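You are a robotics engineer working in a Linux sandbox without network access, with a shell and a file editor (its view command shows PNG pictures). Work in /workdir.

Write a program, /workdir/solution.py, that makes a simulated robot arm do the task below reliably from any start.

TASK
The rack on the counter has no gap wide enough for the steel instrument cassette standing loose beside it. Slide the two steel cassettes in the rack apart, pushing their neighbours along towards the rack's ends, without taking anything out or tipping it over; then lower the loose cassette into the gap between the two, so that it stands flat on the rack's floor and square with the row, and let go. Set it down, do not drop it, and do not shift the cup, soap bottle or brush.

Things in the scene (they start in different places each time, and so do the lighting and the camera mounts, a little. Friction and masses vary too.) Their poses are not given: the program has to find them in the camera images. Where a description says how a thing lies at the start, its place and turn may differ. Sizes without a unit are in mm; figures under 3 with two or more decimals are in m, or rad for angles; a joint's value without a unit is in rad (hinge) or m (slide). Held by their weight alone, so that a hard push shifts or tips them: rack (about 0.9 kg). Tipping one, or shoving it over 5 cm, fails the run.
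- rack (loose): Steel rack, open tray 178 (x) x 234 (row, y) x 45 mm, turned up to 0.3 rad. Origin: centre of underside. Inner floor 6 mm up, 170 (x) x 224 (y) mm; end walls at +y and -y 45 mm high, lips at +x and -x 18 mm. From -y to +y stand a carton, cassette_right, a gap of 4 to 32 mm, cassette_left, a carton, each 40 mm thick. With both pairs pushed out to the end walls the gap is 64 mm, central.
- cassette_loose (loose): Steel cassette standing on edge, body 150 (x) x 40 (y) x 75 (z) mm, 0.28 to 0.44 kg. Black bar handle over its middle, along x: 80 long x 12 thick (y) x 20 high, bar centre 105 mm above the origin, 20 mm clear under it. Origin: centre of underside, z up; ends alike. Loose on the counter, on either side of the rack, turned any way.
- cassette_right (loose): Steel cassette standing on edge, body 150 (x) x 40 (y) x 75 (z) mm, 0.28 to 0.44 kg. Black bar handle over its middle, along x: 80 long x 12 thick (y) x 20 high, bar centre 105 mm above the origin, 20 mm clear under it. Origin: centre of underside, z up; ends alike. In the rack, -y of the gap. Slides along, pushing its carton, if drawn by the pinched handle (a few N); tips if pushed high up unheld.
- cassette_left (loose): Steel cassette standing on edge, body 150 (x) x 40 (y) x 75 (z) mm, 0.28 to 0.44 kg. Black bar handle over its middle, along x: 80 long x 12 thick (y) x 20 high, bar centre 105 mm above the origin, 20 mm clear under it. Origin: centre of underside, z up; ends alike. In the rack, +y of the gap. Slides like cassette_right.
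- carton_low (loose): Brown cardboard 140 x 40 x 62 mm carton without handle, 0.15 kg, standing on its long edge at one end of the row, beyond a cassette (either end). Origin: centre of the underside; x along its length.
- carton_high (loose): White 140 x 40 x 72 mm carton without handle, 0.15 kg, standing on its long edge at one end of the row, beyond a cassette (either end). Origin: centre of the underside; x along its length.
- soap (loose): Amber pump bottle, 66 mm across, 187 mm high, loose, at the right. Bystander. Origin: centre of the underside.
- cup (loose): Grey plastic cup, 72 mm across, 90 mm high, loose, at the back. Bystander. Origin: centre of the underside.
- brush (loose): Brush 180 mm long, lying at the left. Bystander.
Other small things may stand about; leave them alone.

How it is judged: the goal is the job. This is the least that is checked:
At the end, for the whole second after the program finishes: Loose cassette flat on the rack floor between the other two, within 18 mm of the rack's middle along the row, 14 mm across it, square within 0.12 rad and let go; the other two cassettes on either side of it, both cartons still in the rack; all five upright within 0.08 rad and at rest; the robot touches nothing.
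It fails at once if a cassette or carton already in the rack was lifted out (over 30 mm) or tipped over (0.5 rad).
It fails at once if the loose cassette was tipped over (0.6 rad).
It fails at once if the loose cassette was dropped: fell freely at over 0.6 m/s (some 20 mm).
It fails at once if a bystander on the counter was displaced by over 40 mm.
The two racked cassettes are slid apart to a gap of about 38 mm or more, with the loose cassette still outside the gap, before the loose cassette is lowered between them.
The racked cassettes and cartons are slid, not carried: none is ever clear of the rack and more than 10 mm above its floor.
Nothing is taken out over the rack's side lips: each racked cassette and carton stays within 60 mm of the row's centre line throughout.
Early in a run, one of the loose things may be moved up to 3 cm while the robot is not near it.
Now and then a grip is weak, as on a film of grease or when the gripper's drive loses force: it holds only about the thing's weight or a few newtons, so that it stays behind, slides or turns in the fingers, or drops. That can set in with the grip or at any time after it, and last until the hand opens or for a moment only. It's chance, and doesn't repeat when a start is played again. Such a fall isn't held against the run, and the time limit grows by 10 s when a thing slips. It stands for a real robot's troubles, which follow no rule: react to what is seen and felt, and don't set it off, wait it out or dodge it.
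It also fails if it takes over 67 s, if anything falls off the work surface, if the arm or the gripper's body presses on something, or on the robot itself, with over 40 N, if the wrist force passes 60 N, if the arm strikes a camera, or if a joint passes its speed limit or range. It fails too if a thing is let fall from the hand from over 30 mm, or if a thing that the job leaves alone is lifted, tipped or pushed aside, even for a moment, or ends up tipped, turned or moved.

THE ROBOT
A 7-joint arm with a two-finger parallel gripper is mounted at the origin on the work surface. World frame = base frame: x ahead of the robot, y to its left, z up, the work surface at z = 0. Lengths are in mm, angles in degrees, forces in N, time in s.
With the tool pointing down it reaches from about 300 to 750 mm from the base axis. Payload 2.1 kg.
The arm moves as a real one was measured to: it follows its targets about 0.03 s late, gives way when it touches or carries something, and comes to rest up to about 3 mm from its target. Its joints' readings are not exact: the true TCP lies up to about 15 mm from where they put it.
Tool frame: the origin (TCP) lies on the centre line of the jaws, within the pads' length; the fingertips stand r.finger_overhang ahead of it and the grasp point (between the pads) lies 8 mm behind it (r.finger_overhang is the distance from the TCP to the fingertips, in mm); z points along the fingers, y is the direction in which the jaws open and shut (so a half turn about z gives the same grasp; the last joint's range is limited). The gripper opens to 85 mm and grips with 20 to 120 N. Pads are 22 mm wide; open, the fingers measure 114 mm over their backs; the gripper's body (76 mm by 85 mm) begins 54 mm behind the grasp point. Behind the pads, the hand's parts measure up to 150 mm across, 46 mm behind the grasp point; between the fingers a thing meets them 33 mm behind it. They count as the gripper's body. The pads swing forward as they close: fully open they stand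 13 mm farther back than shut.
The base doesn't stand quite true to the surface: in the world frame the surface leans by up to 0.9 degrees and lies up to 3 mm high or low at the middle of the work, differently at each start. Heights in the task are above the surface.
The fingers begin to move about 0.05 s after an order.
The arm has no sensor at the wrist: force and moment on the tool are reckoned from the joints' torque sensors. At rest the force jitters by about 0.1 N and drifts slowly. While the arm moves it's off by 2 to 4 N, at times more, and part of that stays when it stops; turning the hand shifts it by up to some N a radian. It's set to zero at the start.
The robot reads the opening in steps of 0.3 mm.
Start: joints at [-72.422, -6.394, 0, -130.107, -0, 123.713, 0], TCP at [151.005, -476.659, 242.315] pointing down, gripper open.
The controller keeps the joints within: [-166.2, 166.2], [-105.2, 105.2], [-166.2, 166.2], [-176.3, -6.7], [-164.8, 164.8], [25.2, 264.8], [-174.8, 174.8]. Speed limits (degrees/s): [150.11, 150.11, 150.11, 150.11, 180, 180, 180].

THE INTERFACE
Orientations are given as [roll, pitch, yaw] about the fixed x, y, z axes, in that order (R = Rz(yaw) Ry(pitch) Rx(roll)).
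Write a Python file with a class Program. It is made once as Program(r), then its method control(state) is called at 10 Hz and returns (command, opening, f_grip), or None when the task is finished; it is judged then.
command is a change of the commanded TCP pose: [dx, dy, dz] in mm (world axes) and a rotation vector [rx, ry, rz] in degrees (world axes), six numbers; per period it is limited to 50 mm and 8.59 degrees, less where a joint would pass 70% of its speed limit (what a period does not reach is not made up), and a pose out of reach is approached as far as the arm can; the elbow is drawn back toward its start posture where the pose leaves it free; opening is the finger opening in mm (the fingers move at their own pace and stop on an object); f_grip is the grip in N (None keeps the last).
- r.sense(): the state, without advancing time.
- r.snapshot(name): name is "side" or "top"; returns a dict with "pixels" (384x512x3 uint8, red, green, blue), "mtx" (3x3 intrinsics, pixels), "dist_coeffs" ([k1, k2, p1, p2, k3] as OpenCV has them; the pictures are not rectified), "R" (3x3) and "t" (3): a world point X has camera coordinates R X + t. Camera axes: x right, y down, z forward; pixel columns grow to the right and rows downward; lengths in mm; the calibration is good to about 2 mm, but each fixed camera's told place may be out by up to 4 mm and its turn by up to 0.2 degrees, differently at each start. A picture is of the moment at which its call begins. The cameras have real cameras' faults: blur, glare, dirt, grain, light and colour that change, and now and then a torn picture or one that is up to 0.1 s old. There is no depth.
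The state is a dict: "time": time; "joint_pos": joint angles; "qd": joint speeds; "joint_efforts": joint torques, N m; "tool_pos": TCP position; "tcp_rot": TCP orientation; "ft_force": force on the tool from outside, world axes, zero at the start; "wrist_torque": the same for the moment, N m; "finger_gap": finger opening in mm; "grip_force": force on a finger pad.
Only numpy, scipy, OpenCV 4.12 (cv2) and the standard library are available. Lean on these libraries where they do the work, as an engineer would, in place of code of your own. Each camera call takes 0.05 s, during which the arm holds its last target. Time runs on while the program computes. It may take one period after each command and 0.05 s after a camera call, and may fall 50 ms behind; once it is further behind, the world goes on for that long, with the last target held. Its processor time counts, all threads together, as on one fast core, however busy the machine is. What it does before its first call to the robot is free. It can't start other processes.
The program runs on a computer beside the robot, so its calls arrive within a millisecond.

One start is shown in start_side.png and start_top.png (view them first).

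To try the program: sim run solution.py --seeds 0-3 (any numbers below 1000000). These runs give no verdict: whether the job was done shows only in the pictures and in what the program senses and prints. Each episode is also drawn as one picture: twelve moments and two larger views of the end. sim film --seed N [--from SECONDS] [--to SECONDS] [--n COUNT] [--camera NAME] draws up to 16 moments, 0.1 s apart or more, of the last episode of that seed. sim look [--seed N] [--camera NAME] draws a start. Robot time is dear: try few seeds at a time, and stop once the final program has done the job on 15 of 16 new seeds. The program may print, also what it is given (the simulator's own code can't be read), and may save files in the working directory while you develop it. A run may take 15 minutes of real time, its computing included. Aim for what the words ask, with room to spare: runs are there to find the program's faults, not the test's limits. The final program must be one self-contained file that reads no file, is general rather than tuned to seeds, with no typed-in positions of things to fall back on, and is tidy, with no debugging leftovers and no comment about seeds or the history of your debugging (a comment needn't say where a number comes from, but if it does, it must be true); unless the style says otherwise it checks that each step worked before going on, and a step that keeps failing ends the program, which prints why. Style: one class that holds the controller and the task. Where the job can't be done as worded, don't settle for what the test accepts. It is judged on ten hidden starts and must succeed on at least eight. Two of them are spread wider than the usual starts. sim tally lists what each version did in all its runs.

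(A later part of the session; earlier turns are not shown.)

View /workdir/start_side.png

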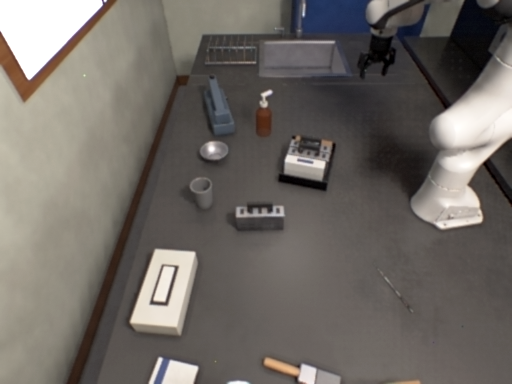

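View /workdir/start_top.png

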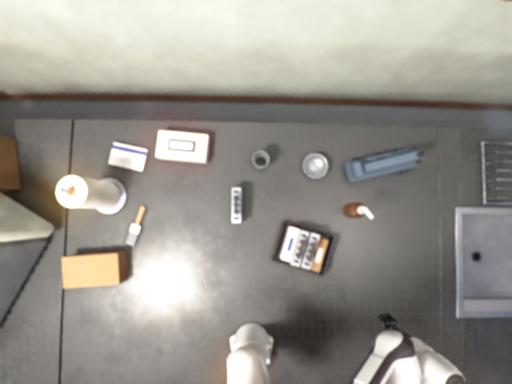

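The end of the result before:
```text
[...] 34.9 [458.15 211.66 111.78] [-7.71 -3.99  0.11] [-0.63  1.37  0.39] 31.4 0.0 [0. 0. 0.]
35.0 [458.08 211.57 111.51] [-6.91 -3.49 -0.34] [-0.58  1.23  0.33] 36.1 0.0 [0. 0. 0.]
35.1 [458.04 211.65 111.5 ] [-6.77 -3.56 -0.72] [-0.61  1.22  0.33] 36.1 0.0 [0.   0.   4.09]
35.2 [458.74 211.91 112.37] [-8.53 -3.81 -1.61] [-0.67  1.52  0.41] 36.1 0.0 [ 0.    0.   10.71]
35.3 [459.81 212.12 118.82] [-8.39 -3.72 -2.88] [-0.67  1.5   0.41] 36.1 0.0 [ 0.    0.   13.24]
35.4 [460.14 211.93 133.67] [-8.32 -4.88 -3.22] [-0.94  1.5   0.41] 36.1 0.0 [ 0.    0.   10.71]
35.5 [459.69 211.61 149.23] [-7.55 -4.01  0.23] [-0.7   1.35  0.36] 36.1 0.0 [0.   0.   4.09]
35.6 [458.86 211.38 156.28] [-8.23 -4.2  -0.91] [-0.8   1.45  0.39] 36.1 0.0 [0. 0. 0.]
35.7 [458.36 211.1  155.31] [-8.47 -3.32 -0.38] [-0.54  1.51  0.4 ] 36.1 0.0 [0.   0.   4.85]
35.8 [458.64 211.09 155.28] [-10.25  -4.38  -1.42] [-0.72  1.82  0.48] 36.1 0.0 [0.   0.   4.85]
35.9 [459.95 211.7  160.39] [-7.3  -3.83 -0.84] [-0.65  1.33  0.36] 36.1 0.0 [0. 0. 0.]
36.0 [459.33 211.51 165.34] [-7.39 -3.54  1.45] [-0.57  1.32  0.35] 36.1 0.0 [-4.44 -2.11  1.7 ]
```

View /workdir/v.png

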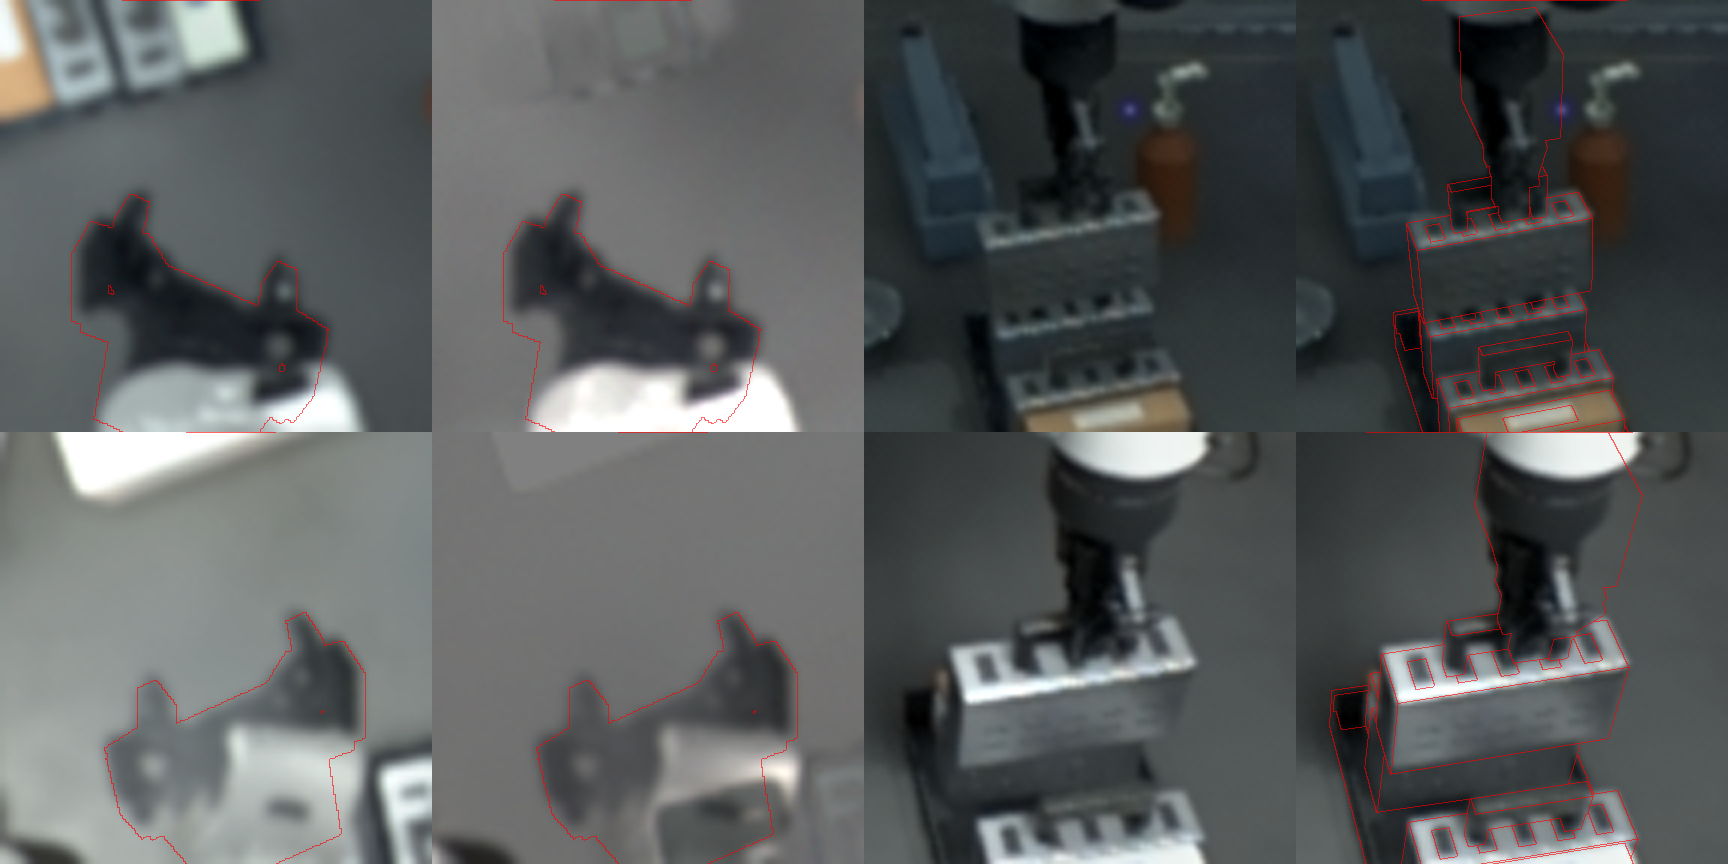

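```bash
cd /workdir; python3 - <<'E'
s=open('part1.py').read()
a=s.index('def find_loose');b=s.index('def clear_spot')
s=s[:a]+'''def search_loose(views, middle, yaw):
    """Rough poses (x, y, yaw) of what looks like a cassette outside a rack at middle, best first."""
    plans = [detail(grey(plan(view, BODY_TOP)), 3) for view in views]
    scores = np.array([sum(cv2.dilate(match(picture, pattern), np.ones((3, 3))) for picture in plans)
                       for pattern in CASSETTE_TEMPLATES.values()])
    scores[:, (abs((PLAN_GROUND - middle) @ turn(yaw)[:2, :2]) < (100, 130)).all(-1)] = 0
    worth_fitting = 0.75 * scores.max()
    poses = []
    while len(poses) < 3 and scores.max() >= worth_fitting:
        index, row, col = np.unravel_index(scores.argmax(), scores.shape)
        poses.append(np.r_[PLAN_GROUND[row, col], list(CASSETTE_TEMPLATES)[index]])
        scores[:, np.linalg.norm(PLAN_GROUND - PLAN_GROUND[row, col], axis=-1) < 60] = 0
    return poses


def find_loose(views, rack):
    """The cassette that stands outside the rack."""
    fits = [fit(views, lambda p, view: (place(CASSETTE, *p[:3]), p[3:] * view), np.r_[pose, rack.side_shift],
                [1.5, 1.5, 0.02, 0.4, 0.4], lambda p: (p[3:] - rack.side_shift) / 0.7,
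                [(5, 1.3, 5), (3, LENS_BLUR, 4), (3, LENS_BLUR, 3)])
            for pose in search_loose(views, rack.centre[:2], rack.yaw)]
    values, quality = max(fits, key=lambda result: sum(result[1]))
    return SimpleNamespace(centre=np.r_[values[:2], 0], yaw=values[2], quality=np.mean(quality))


'''+s[b:]
s=s.replace('DEBUG("held", values','DEBUG("heldfit", values')
open('part1.py','w').write(s)

s=open('part2.py').read()
s=s.replace('''        self.offset = np.zeros(3)      # a point as the joints measure it, less as the top camera does
        self.views = None              # pictures of the last look
''','''        self.sightings = []            # of the hand: (where the joints put it, camera's error, line of sight)
        self.touches = []              # of handles: (where the cameras put it, how much higher the joints do)
        self.views = None              # pictures of the last look
''')
a=s.index('    def calibrate')
s=s[:a]+'''    # ------------------------------------------------------------------ from camera to arm

    def show_hand(self, background, near):
        """Hold the tilted hand over bare counter and note where the top camera sees it."""
        spot = clear_spot(background, near, TRAVEL_HEIGHT)
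        for _ in range(TRIES):
            bearing = np.arctan2(spot[1], spot[0])
            sight = (spot - background.eye) @ turn(bearing)
            tilt = np.radians(38) - np.arctan2(-sight[0], -sight[2])
            yield from self.move(spot, Rotation.from_euler("xyz", [np.pi, -tilt, bearing]), within=20)
            yield from self.wait(1)
            top = self.picture("top")
            error, quality = find_hand(top, background, self.position, self.rotation.as_matrix())
            DEBUG("hand", error, quality, spot, top=top, background=background)
            if quality > 0.35 and np.linalg.norm(error) < 32:
                self.sightings.append((self.position, error, self.position - top.eye))
                return
            spot = spot + turn(bearing) @ (20, -50 * np.sign(bearing), 0)
        raise RuntimeError("cannot make out the hand in the top camera's picture")

    def calibrate(self):
        """Show the hand to the top camera near the rack and near the loose cassette."""
        views = [self.picture("top"), self.picture("side")]
        row = search_row(views[0])
        loose = search_loose(views, row.middle, row.yaw)[0][:2]
        for near in sorted((row.middle, loose), key=lambda point: point[1]):
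            yield from self.show_hand(views[0], near)
        return row.middle

    def height_offset(self, point):
        nearest = min(self.touches, key=lambda touch: np.linalg.norm(touch[0] - point), default=(None, 0.0))
        return nearest[1]

    def above(self, point, clearance):
        """TCP position that puts the shut fingertips that far above a point seen by the cameras.

        The horizontal error is regressed on the sightings as a fixed part (the camera's, some
        3 mm) and a part that turns with the arm's bearing (the joints', some 7 mm)."""
        def parts(at):
            return np.c_[3 * np.eye(2), 7 * turn(np.arctan2(at[1], at[0]))[:2, :2]]

        known = np.vstack([parts(at) for at, _, _ in self.sightings])
        errors = np.concatenate([(error - sight / sight[2] * self.height_offset(at))[:2]
                                 for at, error, sight in self.sightings])
        error = parts(point) @ known.T @ np.linalg.solve(known @ known.T + np.eye(len(known)), errors)
        return point + (*-error, self.height_offset(point) + clearance + self.robot.finger_overhang)

    # ------------------------------------------------------------------ handles

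    def touch_handle(self, top, yaw, outline):
        """Feel the height of a handle's top with shut fingers. Returns False if the thing
        within outline has moved since the last look or the handle is not where it was seen."""
        self.opening, self.force = 5.0, 20.0
        yield from self.move(self.above(top, HOVER), pointing_down(yaw), within=2.5)
        if has_moved(self.views[1], self.picture("side"), outline):
            return False
        if not (yield from self.creep(2 * HOVER, 22)):
            return False
        self.touches.insert(0, (top, self.position[2] - top[2] - self.robot.finger_overhang))
        DEBUG("touch", self.above(top, -11) - top, self.state["ft_force"])
        yield from self.glide(10 * UP)
        return True

    def pinch(self, top, yaw, opening, depth, force):
        """Lower the open fingers over a handle and shut them. Returns whether they hold it."""
        self.opening = opening
        yield from self.move(self.above(top, 9), pointing_down(yaw), within=1.5)
        yield from self.fingers_still()
        blocked = yield from self.creep(self.position[2] - self.above(top, -depth)[2], 45, 8)
        DEBUG("pinch", blocked, self.position - self.above(top, 0), self.state["ft_force"])
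        if not blocked:
            yield from self.set_fingers(0, force)
        DEBUG("held", self.state["finger_gap"], self.state["grip_force"], self.state["ft_force"])
        return not blocked and self.holding()

    def let_go(self, opening):
        """Open the fingers and draw them straight up, clear of the handles."""
        yield from self.set_fingers(opening)
        yield from self.glide((CARRY_DEPTH + 12) * UP, speed=150)
        yield from self.wait(1)

    # ------------------------------------------------------------------ opening the gap

    def slide(self, rack, index, opening):
        """Draw one racked cassette by its handle until its carton is almost at the end wall."""
        across, along, skew = rack.row[index]
        if (yield from self.pinch(handle_in(rack, across, along), rack.yaw + skew, opening,
                                  SLIDE_DEPTH, SLIDE_FORCE)):
            side = 1 if rack.kinds[index] == STEEL_LEFT else -1
            outward = side * turn(rack.yaw)[:, 1]
            start, free = self.position, np.array(self.state["ft_force"])
            distance = END_STOP - 1 - side * along
            for _ in range(30):
                to_go = distance - (self.position - start) @ outward
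                push = (free - self.state["ft_force"]) @ outward
                if to_go < 0.7 or push > 12 or not self.holding():
                    break
                yield self.command(outward * np.clip(0.4 * to_go, 0.6, 3.0))
            DEBUG("slid", distance, to_go, push, self.position - start, self.state["finger_gap"],
                  "expect", handle_in(rack, across, along + side * (distance - to_go)))
        yield from self.let_go(opening)

    def widen(self, rack):
        """Slide outwards each racked cassette that is not yet near its end stop."""
        short = [index for index, side in ((1, -1), (2, 1)) if side * rack.row[index, 1] < END_STOP - 4]
        if not self.touches:
            top = handle_in(rack, *rack.row[short[0], :2])
            outline = moved(patch((0, 0, 60), (150, 200), RACK), turn(rack.yaw), rack.centre)[0]
            if not (yield from self.touch_handle(top, rack.yaw, outline)):
                return
        # The inner finger goes down midway between the two handles.
        opening = np.clip(gap_of(rack) + 40 - FINGER_THICK, 28, 46)
        for index in short:
            yield from self.slide(rack, index, opening)

    # ------------------------------------------------------------------ the loose cassette

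    def lower_into(self, rack):
        """Carry the held cassette over the gap and lower it. Returns whether it met the floor."""
        goal = handle_in(rack, 0, rack.row[[1, -2], 1].mean())
        seat = self.above(goal, -CARRY_DEPTH)
        lengthwise = turn(rack.yaw)[:, 0]
        for _ in range(TRIES):
            hover = seat + CARRY_HEIGHT * UP
            yield from self.glide((hover[2] - self.position[2]) * UP, speed=250, stop=lambda: not self.holding())
            yield from self.wait(1)
            DEBUG("lifted", self.state["finger_gap"], self.state["grip_force"], self.state["ft_force"])
            if self.holding():
                yield from self.move(hover, pointing_down(rack.yaw), speed=330, within=4)
            if not self.holding():
                return False
            grip = goal + self.position - seat
            side = self.picture("side")
            slip, sag, pitch, quality = find_held(side, rack, grip, rack.yaw)
            DEBUG("hover", self.state["finger_gap"], self.state["ft_force"], side=side, rack=rack, grip=grip)
            if quality < GOOD_FIT:
                slip, sag, pitch = 0.0, 0.0, 0.0
            sag = max(sag, 0) + 75 * abs(pitch)
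            shift = hover - (slip - 100 * pitch) * lengthwise - self.position
            yield from self.glide(shift * (1, 1, 0))
            if not (yield from self.creep(self.position[2] - seat[2] - sag - 14, 80, 7)):
                yield from self.creep(sag + 26, 20)
            height = self.position[2] - seat[2]
            DEBUG("down", height, self.position - seat, self.state["ft_force"])
            if height < sag + 8:
                return True
        raise RuntimeError("something keeps the cassette from reaching the rack's floor")

    def insert(self, rack, cassette, opening):
        """Pick the cassette up where it stands and set it down in the gap."""
        top = cassette.centre + HANDLE_TOP * UP
        yaw = rack.yaw + half_turns(cassette.yaw - rack.yaw)
        outline = place(BODIES[STEEL_LOOSE], *cassette.centre[:2], cassette.yaw)[0]
        if (yield from self.touch_handle(top, yaw, outline)):
            if (yield from self.pinch(top, yaw, opening, CARRY_DEPTH, CARRY_FORCE)):
                yield from self.lower_into(rack)
            yield from self.let_go(36)

    # ------------------------------------------------------------------ the job

    def task(self):
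        """Look, do what the rack's state calls for, and look again until the job is seen done."""
        near = yield from self.calibrate()
        rack = None
        tries = Counter()

        def attempt(step):
            tries[step] += 1
            if tries[step] > TRIES + 1:
                raise RuntimeError(f"could not {step}")

        def survey(views):
            return (tries["insert the cassette"] and find_filled_rack(views, rack)) or find_rack(views)

        while True:
            yield from self.stand_back(near)
            rack = yield from self.look(survey, "the rack")
            near = rack.centre
            DEBUG("seen", *[handle_in(rack, *r[:2]) for r in rack.row[1:-1]])
            if STEEL_LOOSE in rack.kinds:
                across, along, skew = rack.row[2]
                if abs(across) < 10 and abs(along) < 14 and abs(skew) < 0.08:
                    print(f"Done: the cassette stands {along:.0f} mm along and {across:.0f} mm across "
                          "from the rack's middle.")
                    return
                attempt("centre the cassette in the gap")
                yield from self.insert(rack, SimpleNamespace(
                    centre=handle_in(rack, across, along) - HANDLE_TOP * UP, yaw=rack.yaw + skew), 32)
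            elif gap_of(rack) < WIDE_ENOUGH or not self.touches:
                attempt("open the gap")
                yield from self.widen(rack)
            else:
                attempt("insert the cassette")
                loose = find_loose(self.views, rack)
                DEBUG("loose", loose)
                if loose.quality > GOOD_FIT:
                    yield from self.insert(rack, loose, 50)
'''
s=s.replace('''        self.opening, self.force = opening, force
        yield from self.wait(2)
        for _ in range(15):
            before = self.state["finger_gap"]
            yield self.command()
            if abs(self.state["finger_gap"] - before) < 0.5:
                return
''','''        self.opening, self.force = opening, force
        yield from self.wait(2)
        yield from self.fingers_still()

    def fingers_still(self):
        for _ in range(15):
            before = self.state["finger_gap"]
            if abs(before - self.opening) < 1:
                return
            yield self.command()
            if abs(self.state["finger_gap"] - before) < 0.5:
                return
''')
s=s.replace('''            yield self.command()
            if found is None or found.quality > GOOD_FIT:
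                return found
''','''            if found.quality > GOOD_FIT:
                return found
            yield from self.wait(3)
''')
s=s.replace('''class Program''','''def handle_in(rack, across, along):
    """The top of the handle of a cassette that stands at that place in the rack."""
    return rack.centre + turn(rack.yaw) @ (across, along, FLOOR + HANDLE_TOP)


def gap_of(rack):
    return rack.row[-2, 1] - rack.row[1, 1] - 40


class Program''')
s=s.replace('WIDE_ENOUGH =','CARRY_HEIGHT = HANDLE_TOP + 28  # the carried cassette above the rack\'s floor\nWIDE_ENOUGH =')
open('part2.py','w').write(s)
s=open('part1.py').read().replace('from types','from collections import Counter\nfrom types');open('part1.py','w').write(s)
s=open('dbg.py').read().replace("        if c is None:","""        if c is not None and c[1] == 0 and len(_L['st']) > 6 and all(x[1][1] == 0 for x in _L['st'][-6:]) and (st['grip_force'] < .8 * c[2] or abs(st['finger_gap'] - 10.8) > .7):
            print('   !! %.1f' % st['time'], st['grip_force'], st['finger_gap'], st['tool_pos'], st['ft_force'])
        if c is None:""");open('dbg.py','w').write(s)
E
sed -i 's/ev(L,.held.) if/ev(L,"heldfit") if/' vl.py
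cat part1.py part2.py dbg.py > dev.py; sim run dev.py --seeds 2-7
```

```text
seed 2: ran (5.76 s, 0.31 s of it while the program computed)
  peaks (forces smoothed over 0.04 s; joint_speed as a share of its limit): {'wrist_N': 1.61, 'joint_speed': 0.33}
  printed:
    2.6 hand [-6.88  1.27  0.  ] 0.325 [ 483.  -164.5  235. ]
    3.5 hand [-6.79 -0.21  0.  ] 0.337 [ 518.05 -123.62  235.  ]
    4.3 hand [-6.56 -1.64  0.  ] 0.350 [549.11 -79.63 235.  ]
    Stopped at 4.3 s: cannot make out the hand in the top camera's picture
    log 2
seed 3: ran (7.52 s, 0.32 s of it while the program computed)
  peaks (forces smoothed over 0.04 s; joint_speed as a share of its limit): {'wrist_N': 2.69, 'joint_speed': 0.51}
  printed:
    1.9 hand [-9.96  3.97  0.  ] 0.445 [ 378.  -297.5  235. ]
    4.4 hand [ -8.92 -10.74   0.  ] 0.241 [563.5 210.  235. ]
    5.2 hand [ -9.98 -10.2    0.  ] 0.244 [599.7  170.13 235.  ]
    6.1 hand [-10.4   -9.29   0.  ] 0.224 [632.59 127.49 235.  ]
    Stopped at 6.1 s: cannot make out the hand in the top camera's picture
    log 3
seed 4: ran (9.97 s, 0.33 s of it while the program computed)
  peaks (forces smoothed over 0.04 s; joint_speed as a share of its limit): {'wrist_N': 1.78, 'joint_speed': 0.75}
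  printed:
    3.2 hand [-14.18   0.07   0.  ] 0.273 [644.  -94.5 235. ]
    4.1 hand [-14.82  -1.74   0.  ] 0.389 [671.05 -47.93 235.  ]
    6.8 hand [-7.59 -8.32  0.  ] 0.248 [346.5 276.5 235. ]
    7.7 hand [-9.56 -6.18  0.  ] 0.145 [393.32 249.89 235.  ]
    8.5 hand [-10.02  -6.88   0.  ] 0.253 [437.01 218.42 235.  ]
    Stopped at 8.5 s: cannot make out the hand in the top camera's picture
    log 4
seed 5: ran (47.58 s, 2.38 s of it while the program computed)
  peaks (forces smoothed over 0.04 s; joint_speed as a share of its limit): {'wrist_N': 5.7, 'joint_speed': 0.8}
  printed:
    2.0 hand [-11.14   7.62   0.  ] 0.628 [ 374.5 -283.5  235. ]
    4.6 hand [-9.81 -7.48  0.  ] 0.422 [612.5 245.  235. ]
    7.4 look the rack centre=[ 519.64 -230.38    0.  ] yaw=-0.116 row=[0.05 0.95 1.56 0.21] [-72.81 -28.64  31.4   74.01] [-0.   -0.01  0.   -0.  ] side_shift=[-0.46  0.57] quality=0.884
    7.4 seen [ 517.26 -258.95  121.  ] [ 524.83 -199.38  121.  ]
    9.7 moved 0.991 0.991
    10.7 touch [12.21 -3.98  3.3 ] [-0.99 -4.1   8.14]
    12.3 pinch False [ -1.09   0.44 -24.75] [-2.69 -3.64  0.08]
    12.7 held 10.920 62.990 [-1.68 -4.4   1.81]
    13.8 slid 22.355 0.352 4.492 [ -3.11 -21.79  -0.21] 10.920 expect [ 514.71 -280.8   121.  ]
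    16.7 pinch False [ -0.27   0.35 -25.  ] [-1.32 -2.38  0.54]
    17.1 held 10.920 62.616 [-2.99 -4.42  0.66]
    18.1 slid 19.604 0.376 4.194 [ 2.63 19.05  0.25] 10.920 expect [ 527.06 -180.28  121.  ]
    20.6 look the rack centre=[ 519.91 -226.74    0.  ] yaw=-0.114 row=[0.5  0.7  1.65 0.81] [-90.33 -47.85  46.91  87.01] [-0.01 -0.01  0.    0.  ] side_shift=[-0.53  0.56] quality=0.878
    20.6 seen [ 515.14 -274.35  121.  ] [ 526.9  -180.32  121.  ]
    20.6 loose centre=[639.43 134.09   0.  ] yaw=-0.879 quality=0.801
    23.9 moved 0.963 0.963
    24.9 touch [10.51  3.32  8.95] [-1.03 -1.27  7.88]
    26.6 pinch False [ -1.24  -0.22 -30.21] [-0.04 -0.62  0.74]
    27.1 held 10.640 90.021 [ 0.96 -1.21  0.91]
       !! 27.2 38.22722017765045 11.479999999999999 [649.3  137.32 105.77] [-0.32 -1.1  -3.37]
       !! 27.3 9.684342294931412 11.76 [649.91 137.3  112.94] [-0.07 -1.91 -3.85]
       !! 27.4 4.1936033964157104 11.76 [650.53 137.23 132.92] [ 1.18 -1.16 -2.94]
       !! 27.5 0.0 0.27999999999999997 [650.46 137.45 159.21] [ 0.95 -0.92 -0.75]
    27.6 lifted 0.000 0.000 [-0.7  -2.26  3.12]
    30.4 filled 0.141 0.116
    30.4 look the rack centre=[ 519.76 -226.79    0.  ] yaw=-0.114 row=[0.58 0.74 1.75 0.95] [-90.28 -47.79  46.96  87.06] [-0.01 -0.01  0.    0.  ] side_shift=[-0.55  0.55] quality=0.876
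    30.4 seen [ 515.04 -274.35  121.  ] [ 526.86 -180.33  121.  ]
    30.4 loose centre=[642.96 136.73   0.  ] yaw=-0.883 quality=0.783
    33.4 moved 0.965 0.965
    34.7 touch [10.48  3.32  9.11] [-1.93 -0.97  7.72]
    36.4 pinch False [ -1.24  -0.22 -30.44] [-0.29 -1.79  1.49]
    36.9 held 10.640 90.045 [-0.55 -2.77 -0.49]
    37.9 lifted 10.640 89.626 [ 1.13 -2.17 -3.44]
    39.9 heldfit [7.57 6.29 0.03 2.91] [np.float64(0.5524973242079565)]
    39.9 hover 10.640 [-0.37 -2.5  -2.37]
    43.3 down 0.044 [-3.16  1.51  0.04] [-2.24 -3.22  3.37]
    45.8 filled 0.163 0.347
    45.8 look the rack centre=[ 520.12 -226.57    0.  ] yaw=-0.113 row=[ 0.1   0.52 -0.14  1.49  0.91] [-90.37 -47.99   0.13  46.08  86.5 ] [-0.01 -0.01 -0.01  0.   -0.01] side_shift=[-0.58  0.53] quality=0.837
    45.8 seen [ 515.24 -274.32  121.  ] [ 520.   -226.43  121.  ] [ 526.77 -180.95  121.  ]
    Done: the cassette stands 0 mm along and -0 mm across from the rack's middle.
    log 7
seed 6: ran (7.79 s, 0.29 s of it while the program computed)
  peaks (forces smoothed over 0.04 s; joint_speed as a share of its limit): {'wrist_N': 1.59, 'joint_speed': 0.32}
  printed:
    2.6 hand [-12.08   3.8    0.  ] 0.411 [ 539. -238.  235.]
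    4.6 hand [-11.3   -7.16   0.  ] 0.289 [395.5 171.5 235. ]
    5.5 hand [-12.2   -5.91   0.  ] 0.234 [433.74 133.58 235.  ]
    6.3 hand [-10.77  -4.64   0.  ] 0.287 [467.57  91.69 235.  ]
    Stopped at 6.3 s: cannot make out the hand in the top camera's picture
    log 6
seed 7: ran (5.36 s, 0.31 s of it while the program computed)
  peaks (forces smoothed over 0.04 s; joint_speed as a share of its limit): {'wrist_N': 2.15, 'joint_speed': 0.38}
  printed:
    2.2 hand [-12.74   5.27   0.  ] 0.198 [ 430.5 -234.5  235. ]
    3.1 hand [-16.34   1.02   0.  ] 0.093 [ 471.98 -200.16  235.  ]
    3.9 hand [-16.78 -15.1    0.  ] 0.104 [ 509.91 -161.94  235.  ]
    Stopped at 3.9 s: cannot make out the hand in the top camera's picture
    log 5
seed 2 drawn, picture: /workdir/pics/film_25_2.png
seed 3 drawn, picture: /workdir/pics/film_25_3.png
seed 4 drawn, picture: /workdir/pics/film_25_4.png
seed 5 drawn, picture: /workdir/pics/film_25_5.png
seed 6 drawn, picture: /workdir/pics/film_25_6.png
seed 7 drawn, picture: /workdir/pics/film_25_7.png
6 run
```

```bash
cd /workdir; cat > vh.py <<'E'
from vl import *
import glob
T=[]
for n in map(int,sys.argv[1:]):
    L=load(n)
    for _,a,k,st in ev(L,'hand'):
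        R=Rotation.from_euler('xyz',st['tcp_rot'],degrees=True).as_matrix()
        e,q=find_hand(k['top'],k['background'],st['tool_pos'],R)
        print(n,st['tool_pos'],a[1],e,'%.2f'%q)
        sh=moved(hand_shape(85),R,st['tool_pos']+e)
        T.append(show(k['top'],sh,0,st['tool_pos']-25*R[:,2],30,6))
while len(T)%5:T.append(T[0]*0)
cv2.imwrite('v.png',np.vstack([np.hstack(T[i:i+5]) for i in range(0,len(T),5)]))
E
python3 vh.py 2 3 4 5 6 7 >/dev/null; python3 -c "
from vl import *
L=load(7);trace(L,26.6,28.5);trace(L,12.2,15)"
```

View /workdir/v.png

```text
26.6 [648.71 137.19 104.74] [-0.04 -0.62  0.74] [ 0.13 -0.06 -0.03] 50.1 0.0 [0. 0. 0.]
26.7 [649.01 137.27 105.14] [-0.06 -0.79  1.51] [ 0.08 -0.04 -0.  ] 44.2 0.0 [0. 0. 0.]
26.8 [649.12 137.31 105.41] [-0.94 -0.24  1.55] [0.26 0.19 0.17] 29.1 0.0 [0. 0. 0.]
26.9 [649.15 137.15 105.41] [-1.28  0.22  1.75] [0.37 0.32 0.16] 14.3 0.4 [0. 0. 0.]
27.0 [649.31 137.23 105.39] [ 0.64 -0.82 -0.58] [-0.09 -0.3  -0.18] 10.6 90.0 [0. 0. 0.]
27.1 [649.3  137.23 105.37] [ 0.96 -1.21  0.91] [-0.2  -0.4  -0.26] 10.6 90.0 [0.   0.   4.31]
27.2 [649.3  137.32 105.77] [-0.32 -1.1  -3.37] [-0.33  0.08 -0.01] 11.5 38.2 [ 0.    0.   12.41]
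27.3 [649.91 137.3  112.94] [-0.07 -1.91 -3.85] [-0.78  0.06 -0.13] 11.8 9.7 [ 0.    0.   19.01]
27.4 [650.53 137.23 132.92] [ 1.18 -1.16 -2.94] [-0.63 -0.23 -0.29] 11.8 4.2 [ 0.    0.   23.32]
27.5 [650.46 137.45 159.21] [ 0.95 -0.92 -0.75] [-0.45 -0.19 -0.18] 0.3 0.0 [0. 0. 0.]
27.6 [648.77 137.44 175.44] [-0.7  -2.26  3.12] [-0.98  0.27 -0.01] 0.0 0.0 [0. 0. 0.]
27.7 [647.37 137.07 168.34] [ 0.2  -1.46 -0.23] [-0.42 -0.16 -0.2 ] 5.9 0.0 [0. 0. 0.]
27.8 [648.99 137.15 160.4 ] [-0.25 -1.94 -1.09] [-0.38  0.06  0.01] 20.7 0.0 [0. 0. 0.]
27.9 [650.04 137.32 162.61] [ 0.16 -1.14 -0.8 ] [-0.47  0.03 -0.04] 35.0 0.0 [0. 0. 0.]
28.0 [649.56 137.44 165.75] [ 0.59 -0.8   0.47] [-0.27 -0.2  -0.18] 36.1 0.0 [0.   0.   4.01]
28.1 [649.39 137.39 166.27] [-0.2  -1.4  -1.68] [-0.62  0.07 -0.06] 36.1 0.0 [ 0.   0.  10.5]
28.2 [650.27 137.42 171.96] [ 1.48 -2.34 -2.96] [-0.96 -0.38 -0.39] 36.1 0.0 [ 0.    0.   12.98]
28.3 [650.48 137.44 186.87] [ 0.61 -1.07 -3.56] [-0.93  0.03 -0.12] 36.1 0.0 [ 0.   0.  10.5]
28.4 [649.58 137.39 202.54] [ 0.21 -1.18  1.4 ] [-0.3  -0.09 -0.11] 36.1 0.0 [0.   0.   4.01]
12.2 [ 528.25 -262.37  113.07] [ 1.3  -1.11  1.73] [-0.   -0.17 -0.13] 45.6 0.0 [0. 0. 0.]
12.3 [ 528.38 -262.49  110.54] [-2.69 -3.64  0.08] [-0.94  0.94  0.85] 45.6 0.0 [0. 0. 0.]
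12.4 [ 528.63 -262.65  110.94] [-1.22 -3.44  0.69] [-0.89  0.5   0.57] 39.8 0.0 [0. 0. 0.]
12.5 [ 528.7  -262.68  111.11] [-1.04 -3.18 -0.08] [-0.93  0.35  0.51] 24.6 0.0 [0. 0. 0.]
12.6 [ 528.59 -263.26  111.24] [ 0.37 -2.71 -0.86] [-0.15  0.14  0.49] 10.9 63.1 [0. 0. 0.]
12.7 [ 528.4  -263.13  111.07] [-1.68 -4.4   1.81] [-1.08  0.68  0.59] 10.9 63.0 [-0.35 -2.98 -0.  ]
12.8 [ 528.15 -263.68  111.05] [-1.58 -2.18  0.74] [-0.26  0.73  0.68] 10.9 62.7 [-0.35 -2.98 -0.  ]
12.9 [ 527.23 -266.2   111.04] [ 0.1  -1.07 -1.13] [-0.19  0.03  0.16] 10.9 62.7 [-0.35 -2.98 -0.  ]
13.0 [ 526.73 -269.96  111.  ] [-0.74 -1.41 -1.61] [-0.34  0.22  0.33] 10.9 62.7 [-0.35 -2.98 -0.  ]
13.1 [ 526.57 -272.86  110.97] [-1.02 -1.92 -2.73] [-0.73  0.23  0.45] 10.9 62.8 [-0.35 -2.98 -0.  ]
13.2 [ 526.38 -275.42  110.95] [ 0.48 -1.34 -1.34] [-0.3  -0.09  0.13] 10.9 62.8 [-0.35 -2.98 -0.  ]
13.3 [ 526.03 -278.44  110.92] [ 1.49 -0.75 -1.65] [-0.18 -0.42 -0.11] 10.9 62.7 [-0.32 -2.73 -0.  ]
13.4 [ 525.59 -281.56  110.9 ] [-1.13 -1.62 -2.56] [-0.57  0.3   0.43] 10.9 62.7 [-0.17 -1.48 -0.  ]
13.5 [ 525.33 -283.77  110.88] [-1.26 -0.75 -2.84] [-0.35  0.3   0.35] 10.9 62.7 [-0.07 -0.6  -0.  ]
13.6 [ 525.3  -284.34  110.87] [-0.65 -0.79 -2.13] [-0.26  0.17  0.22] 10.9 62.7 [-0.07 -0.6  -0.  ]
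13.7 [ 525.31 -284.44  110.87] [-0.96 -0.69 -2.52] [-0.32  0.23  0.31] 10.9 62.6 [-0.07 -0.6  -0.  ]
13.8 [ 525.28 -284.92  110.86] [ 0.41 -0.12 -2.72] [-0.17 -0.18  0.02] 10.9 62.6 [0. 0. 0.]
13.9 [ 525.22 -285.76  110.93] [-0.2  -1.72  0.15] [-0.45  0.14  0.23] 16.8 0.0 [0. 0. 0.]
14.0 [ 525.8  -286.76  111.75] [-0.22 -1.95  1.67] [-0.28  0.27  0.23] 31.6 0.0 [0. 0. 0.]
14.1 [ 525.84 -286.49  111.75] [-0.96 -1.94  0.93] [-0.42  0.43  0.38] 45.1 0.0 [0.   0.   4.01]
14.2 [ 526.24 -286.54  112.49] [-0.12 -1.82  0.07] [-0.4   0.14  0.2 ] 45.6 0.0 [ 0.   0.  10.5]
14.3 [ 526.93 -287.1   118.96] [-1.25 -3.12 -3.28] [-1.23  0.26  0.55] 45.6 0.0 [ 0.    0.   12.98]
14.4 [ 527.19 -287.24  133.79] [ 0.07 -3.21 -1.61] [-1.19 -0.07  0.33] 45.6 0.0 [ 0.   0.  10.5]
14.5 [ 526.63 -286.77  149.06] [-1.56 -1.81  1.2 ] [-0.54  0.51  0.47] 45.6 0.0 [0.   0.   4.01]
14.6 [ 526.   -286.43  155.89] [ 0.13 -1.57 -0.13] [-0.74 -0.15  0.11] 45.6 0.0 [0. 0. 0.]
14.7 [ 525.53 -286.26  154.73] [-1.45 -3.98  0.19] [-1.15  0.5   0.67] 45.6 0.0 [ 0.78  5.64 -0.7 ]
14.8 [ 525.81 -283.95  152.86] [-1.97 -3.88  2.45] [-0.53  0.79  0.6 ] 45.6 0.0 [ 2.14 15.41 -1.91]
14.9 [ 528.51 -273.53  151.15] [-1.09 -7.02  0.48] [-1.63  0.38  0.69] 45.6 0.0 [ 2.92 21.05 -2.61]
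```

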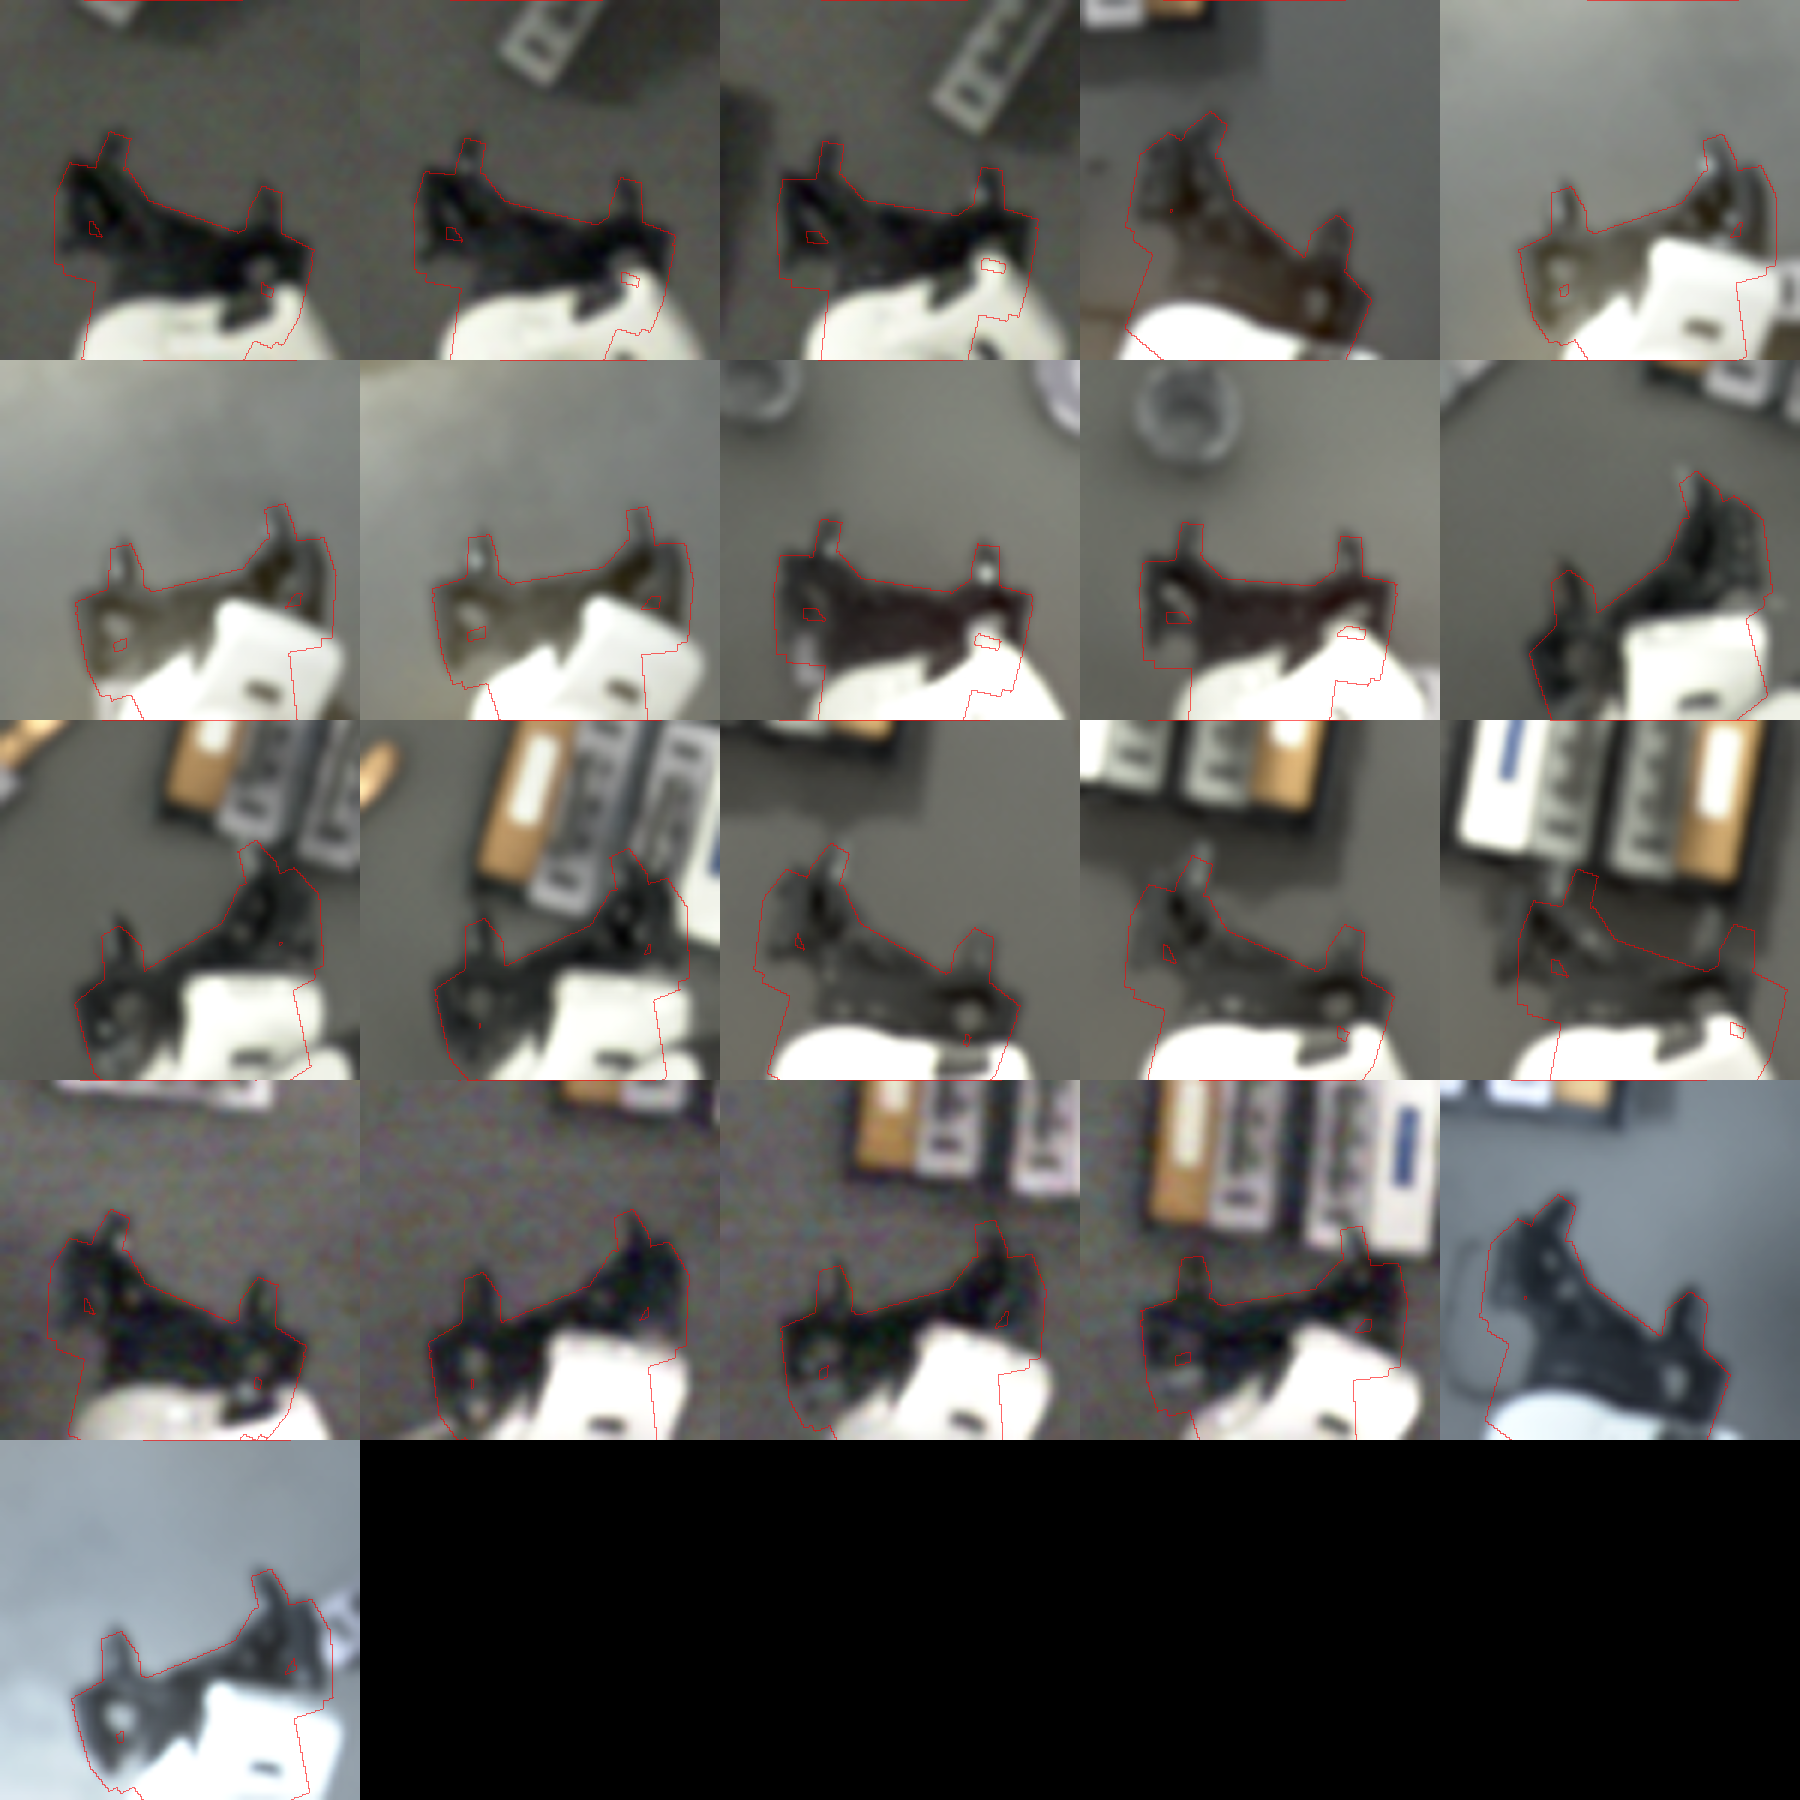

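```bash
cd /workdir; cat > t3.py <<'E'
from vl import *
import glob,copy
D=[]
for n in range(8):
    L=load(n)
    for _,a,k,st in ev(L,'hand'):
        if a[2]>.15: D.append((n,k['top'],k['background'],st['tool_pos'],Rotation.from_euler('xyz',st['tcp_rot'],degrees=True).as_matrix(),a[1]))
def link(start, end, thick, wide):
        along = np.subtract(end, start)
        swing = Rotation.from_euler("x", np.arctan2(along[1], along[0])).as_matrix()
        return moved(box((0, 0, 0), (wide, np.hypot(*along), thick), *[GRIPPER] * 3),swing, (0, *np.add(start, end) / 2))
def hs(x):
    y,z=42.5,-2
    f=join(link((y+x[0]/2,z),(y+x[0]/2+x[1],z-42),x[0],22),link((y+x[2],z-x[3]),(13,-88),12,x[4]),link((y+4,z-x[5]),(y+x[6],z-x[7]),14,x[8]),link((y+x[6]-4,z-x[7]),(x[9],z-98),12,x[10]))
    return join(f,place(f,0,0,np.pi),box((0,0,-x[11]-35),(x[12],76,70),*[GRIPPER]*3))
x=np.array([12,1,4,40,36,44,30,50,27,61,22,73,60.])
foc=box((0,0,-20),(10,136,40),*[GRIPPER]*3)
V=[SimpleNamespace(image=np.clip(128*(t.image+8)/(b.image+8),0,140),lens=t.lens) for n,t,b,p,R,e in D]
E_=[d[5][:2] for d in D]
for it in range(3):
    h=hs(x);Q=[]
    for i,d in enumerate(D):
        E_[i],q=fit([V[i]],lambda p,_:(moved(h,d[4],d[3]+(*p,0)),0),E_[i],[1.5,1.5],lambda p:p/20,[(4,1.,5),(4,LENS_BLUR,5)],lambda p:moved(foc,d[4],d[3]+(*p,0)));Q+=q
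    print(x,np.array(Q),np.mean(E_,0))
    C=[comparison(V[i],moved(h,d[4],d[3]+(*E_[i],0)),0,4,LENS_BLUR,moved(foc,d[4],d[3]+(*E_[i],0)))[0] for i,d in enumerate(D)]
    def cost(x):
        h=hs(x);return sum(np.log(1-c(moved(h,d[4],d[3]+(*e,0)),0)) for c,d,e in zip(C,D,E_))
    c=cost(x)
    for st in(3,1):
      for i in range(len(x)):
        for s in(st,-st):
          while 1:
            y=x.copy();y[i]+=s;k=cost(y)
            if k<c-.05:x,c=y,k
            else:break
for d,e in zip(D,E_):print(d[0],d[3],d[5],e)
L=load(7);A=ev(L,'look');T=[]
for e in A[:2]:
    r=e[1][2];T.append(np.hstack([show(v,rack_shape(r,v.eye),r.side_shift*i,np.array([520,-230,50.]),40,8,ed) for i,v in enumerate(e[2]['views']) for ed in ((1,) if i==0 else (0,1))]))
cv2.imwrite('v.png',np.vstack(T))
E
python3 t3.py
```

View /workdir/v.png

```text
[12.  1.  4. 40. 36. 44. 30. 50. 27. 61. 22. 73. 60.] [0.66 0.7  0.61 0.56 0.55 0.57 0.51 0.53 0.5  0.44 0.62 0.52 0.49 0.36 0.6  0.57 0.52 0.58 0.7  0.69] [-10.21  -2.24]
[ 9.  7.  5. 40. 33. 41. 27. 44. 27. 64. 28. 76. 60.] [0.72 0.77 0.68 0.63 0.61 0.6  0.61 0.63 0.56 0.5  0.67 0.61 0.6  0.43 0.69 0.65 0.56 0.65 0.73 0.76] [-9.69 -2.21]
[ 8.  7.  5. 40. 33. 41. 27. 43. 24. 64. 28. 76. 60.] [0.72 0.77 0.68 0.63 0.61 0.61 0.62 0.65 0.58 0.51 0.68 0.61 0.6  0.43 0.7  0.65 0.57 0.65 0.75 0.77] [-9.41 -2.17]
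0 [ 458.19 -221.7   235.22] [-12.43  11.19   0.  ] [-12.23  11.35]
1 [599.53 265.6  234.71] [-5.21 -4.35  0.  ] [-4.52 -4.98]
2 [ 482.57 -166.19  235.01] [-6.88  1.27  0.  ] [-5.99  2.95]
2 [ 518.69 -123.88  234.98] [-6.79 -0.21  0.  ] [-6.15  0.94]
2 [549.17 -79.58 234.91] [-6.56 -1.64  0.  ] [-5.97  0.02]
3 [ 378.03 -298.27  234.73] [-9.96  3.97  0.  ] [-8.77  3.77]
3 [563.73 209.3  235.54] [ -8.92 -10.74   0.  ] [ -8.68 -11.54]
3 [600.05 170.36 234.67] [ -9.98 -10.2    0.  ] [ -9.72 -10.72]
3 [632.52 127.4  234.98] [-10.4   -9.29   0.  ] [-10.16  -9.34]
4 [643.89 -95.96 235.02] [-14.18   0.07   0.  ] [-13.95   0.7 ]
4 [671.35 -48.52 234.83] [-14.82  -1.74   0.  ] [-14.42  -0.85]
4 [346.39 276.3  235.46] [-7.59 -8.32  0.  ] [-6.31 -8.61]
4 [437.04 218.59 235.19] [-10.02  -6.88   0.  ] [-8.25 -7.68]
5 [ 430.45 -235.62  234.69] [-12.74   5.27   0.  ] [-11.46   5.89]
6 [ 538.68 -239.49  234.83] [-12.08   3.8    0.  ] [-11.47   3.93]
6 [395.57 171.54 235.63] [-11.3   -7.16   0.  ] [-10.1   -7.88]
6 [434.74 133.73 234.42] [-12.2   -5.91   0.  ] [-10.89  -6.57]
6 [467.43  92.08 234.89] [-10.77  -4.64   0.  ] [-10.45  -5.37]
7 [ 374.45 -284.31  234.6 ] [-11.14   7.62   0.  ] [-9.75  8.37]
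7 [613.2  244.4  235.62] [-9.81 -7.48  0.  ] [-9.04 -7.83]
```

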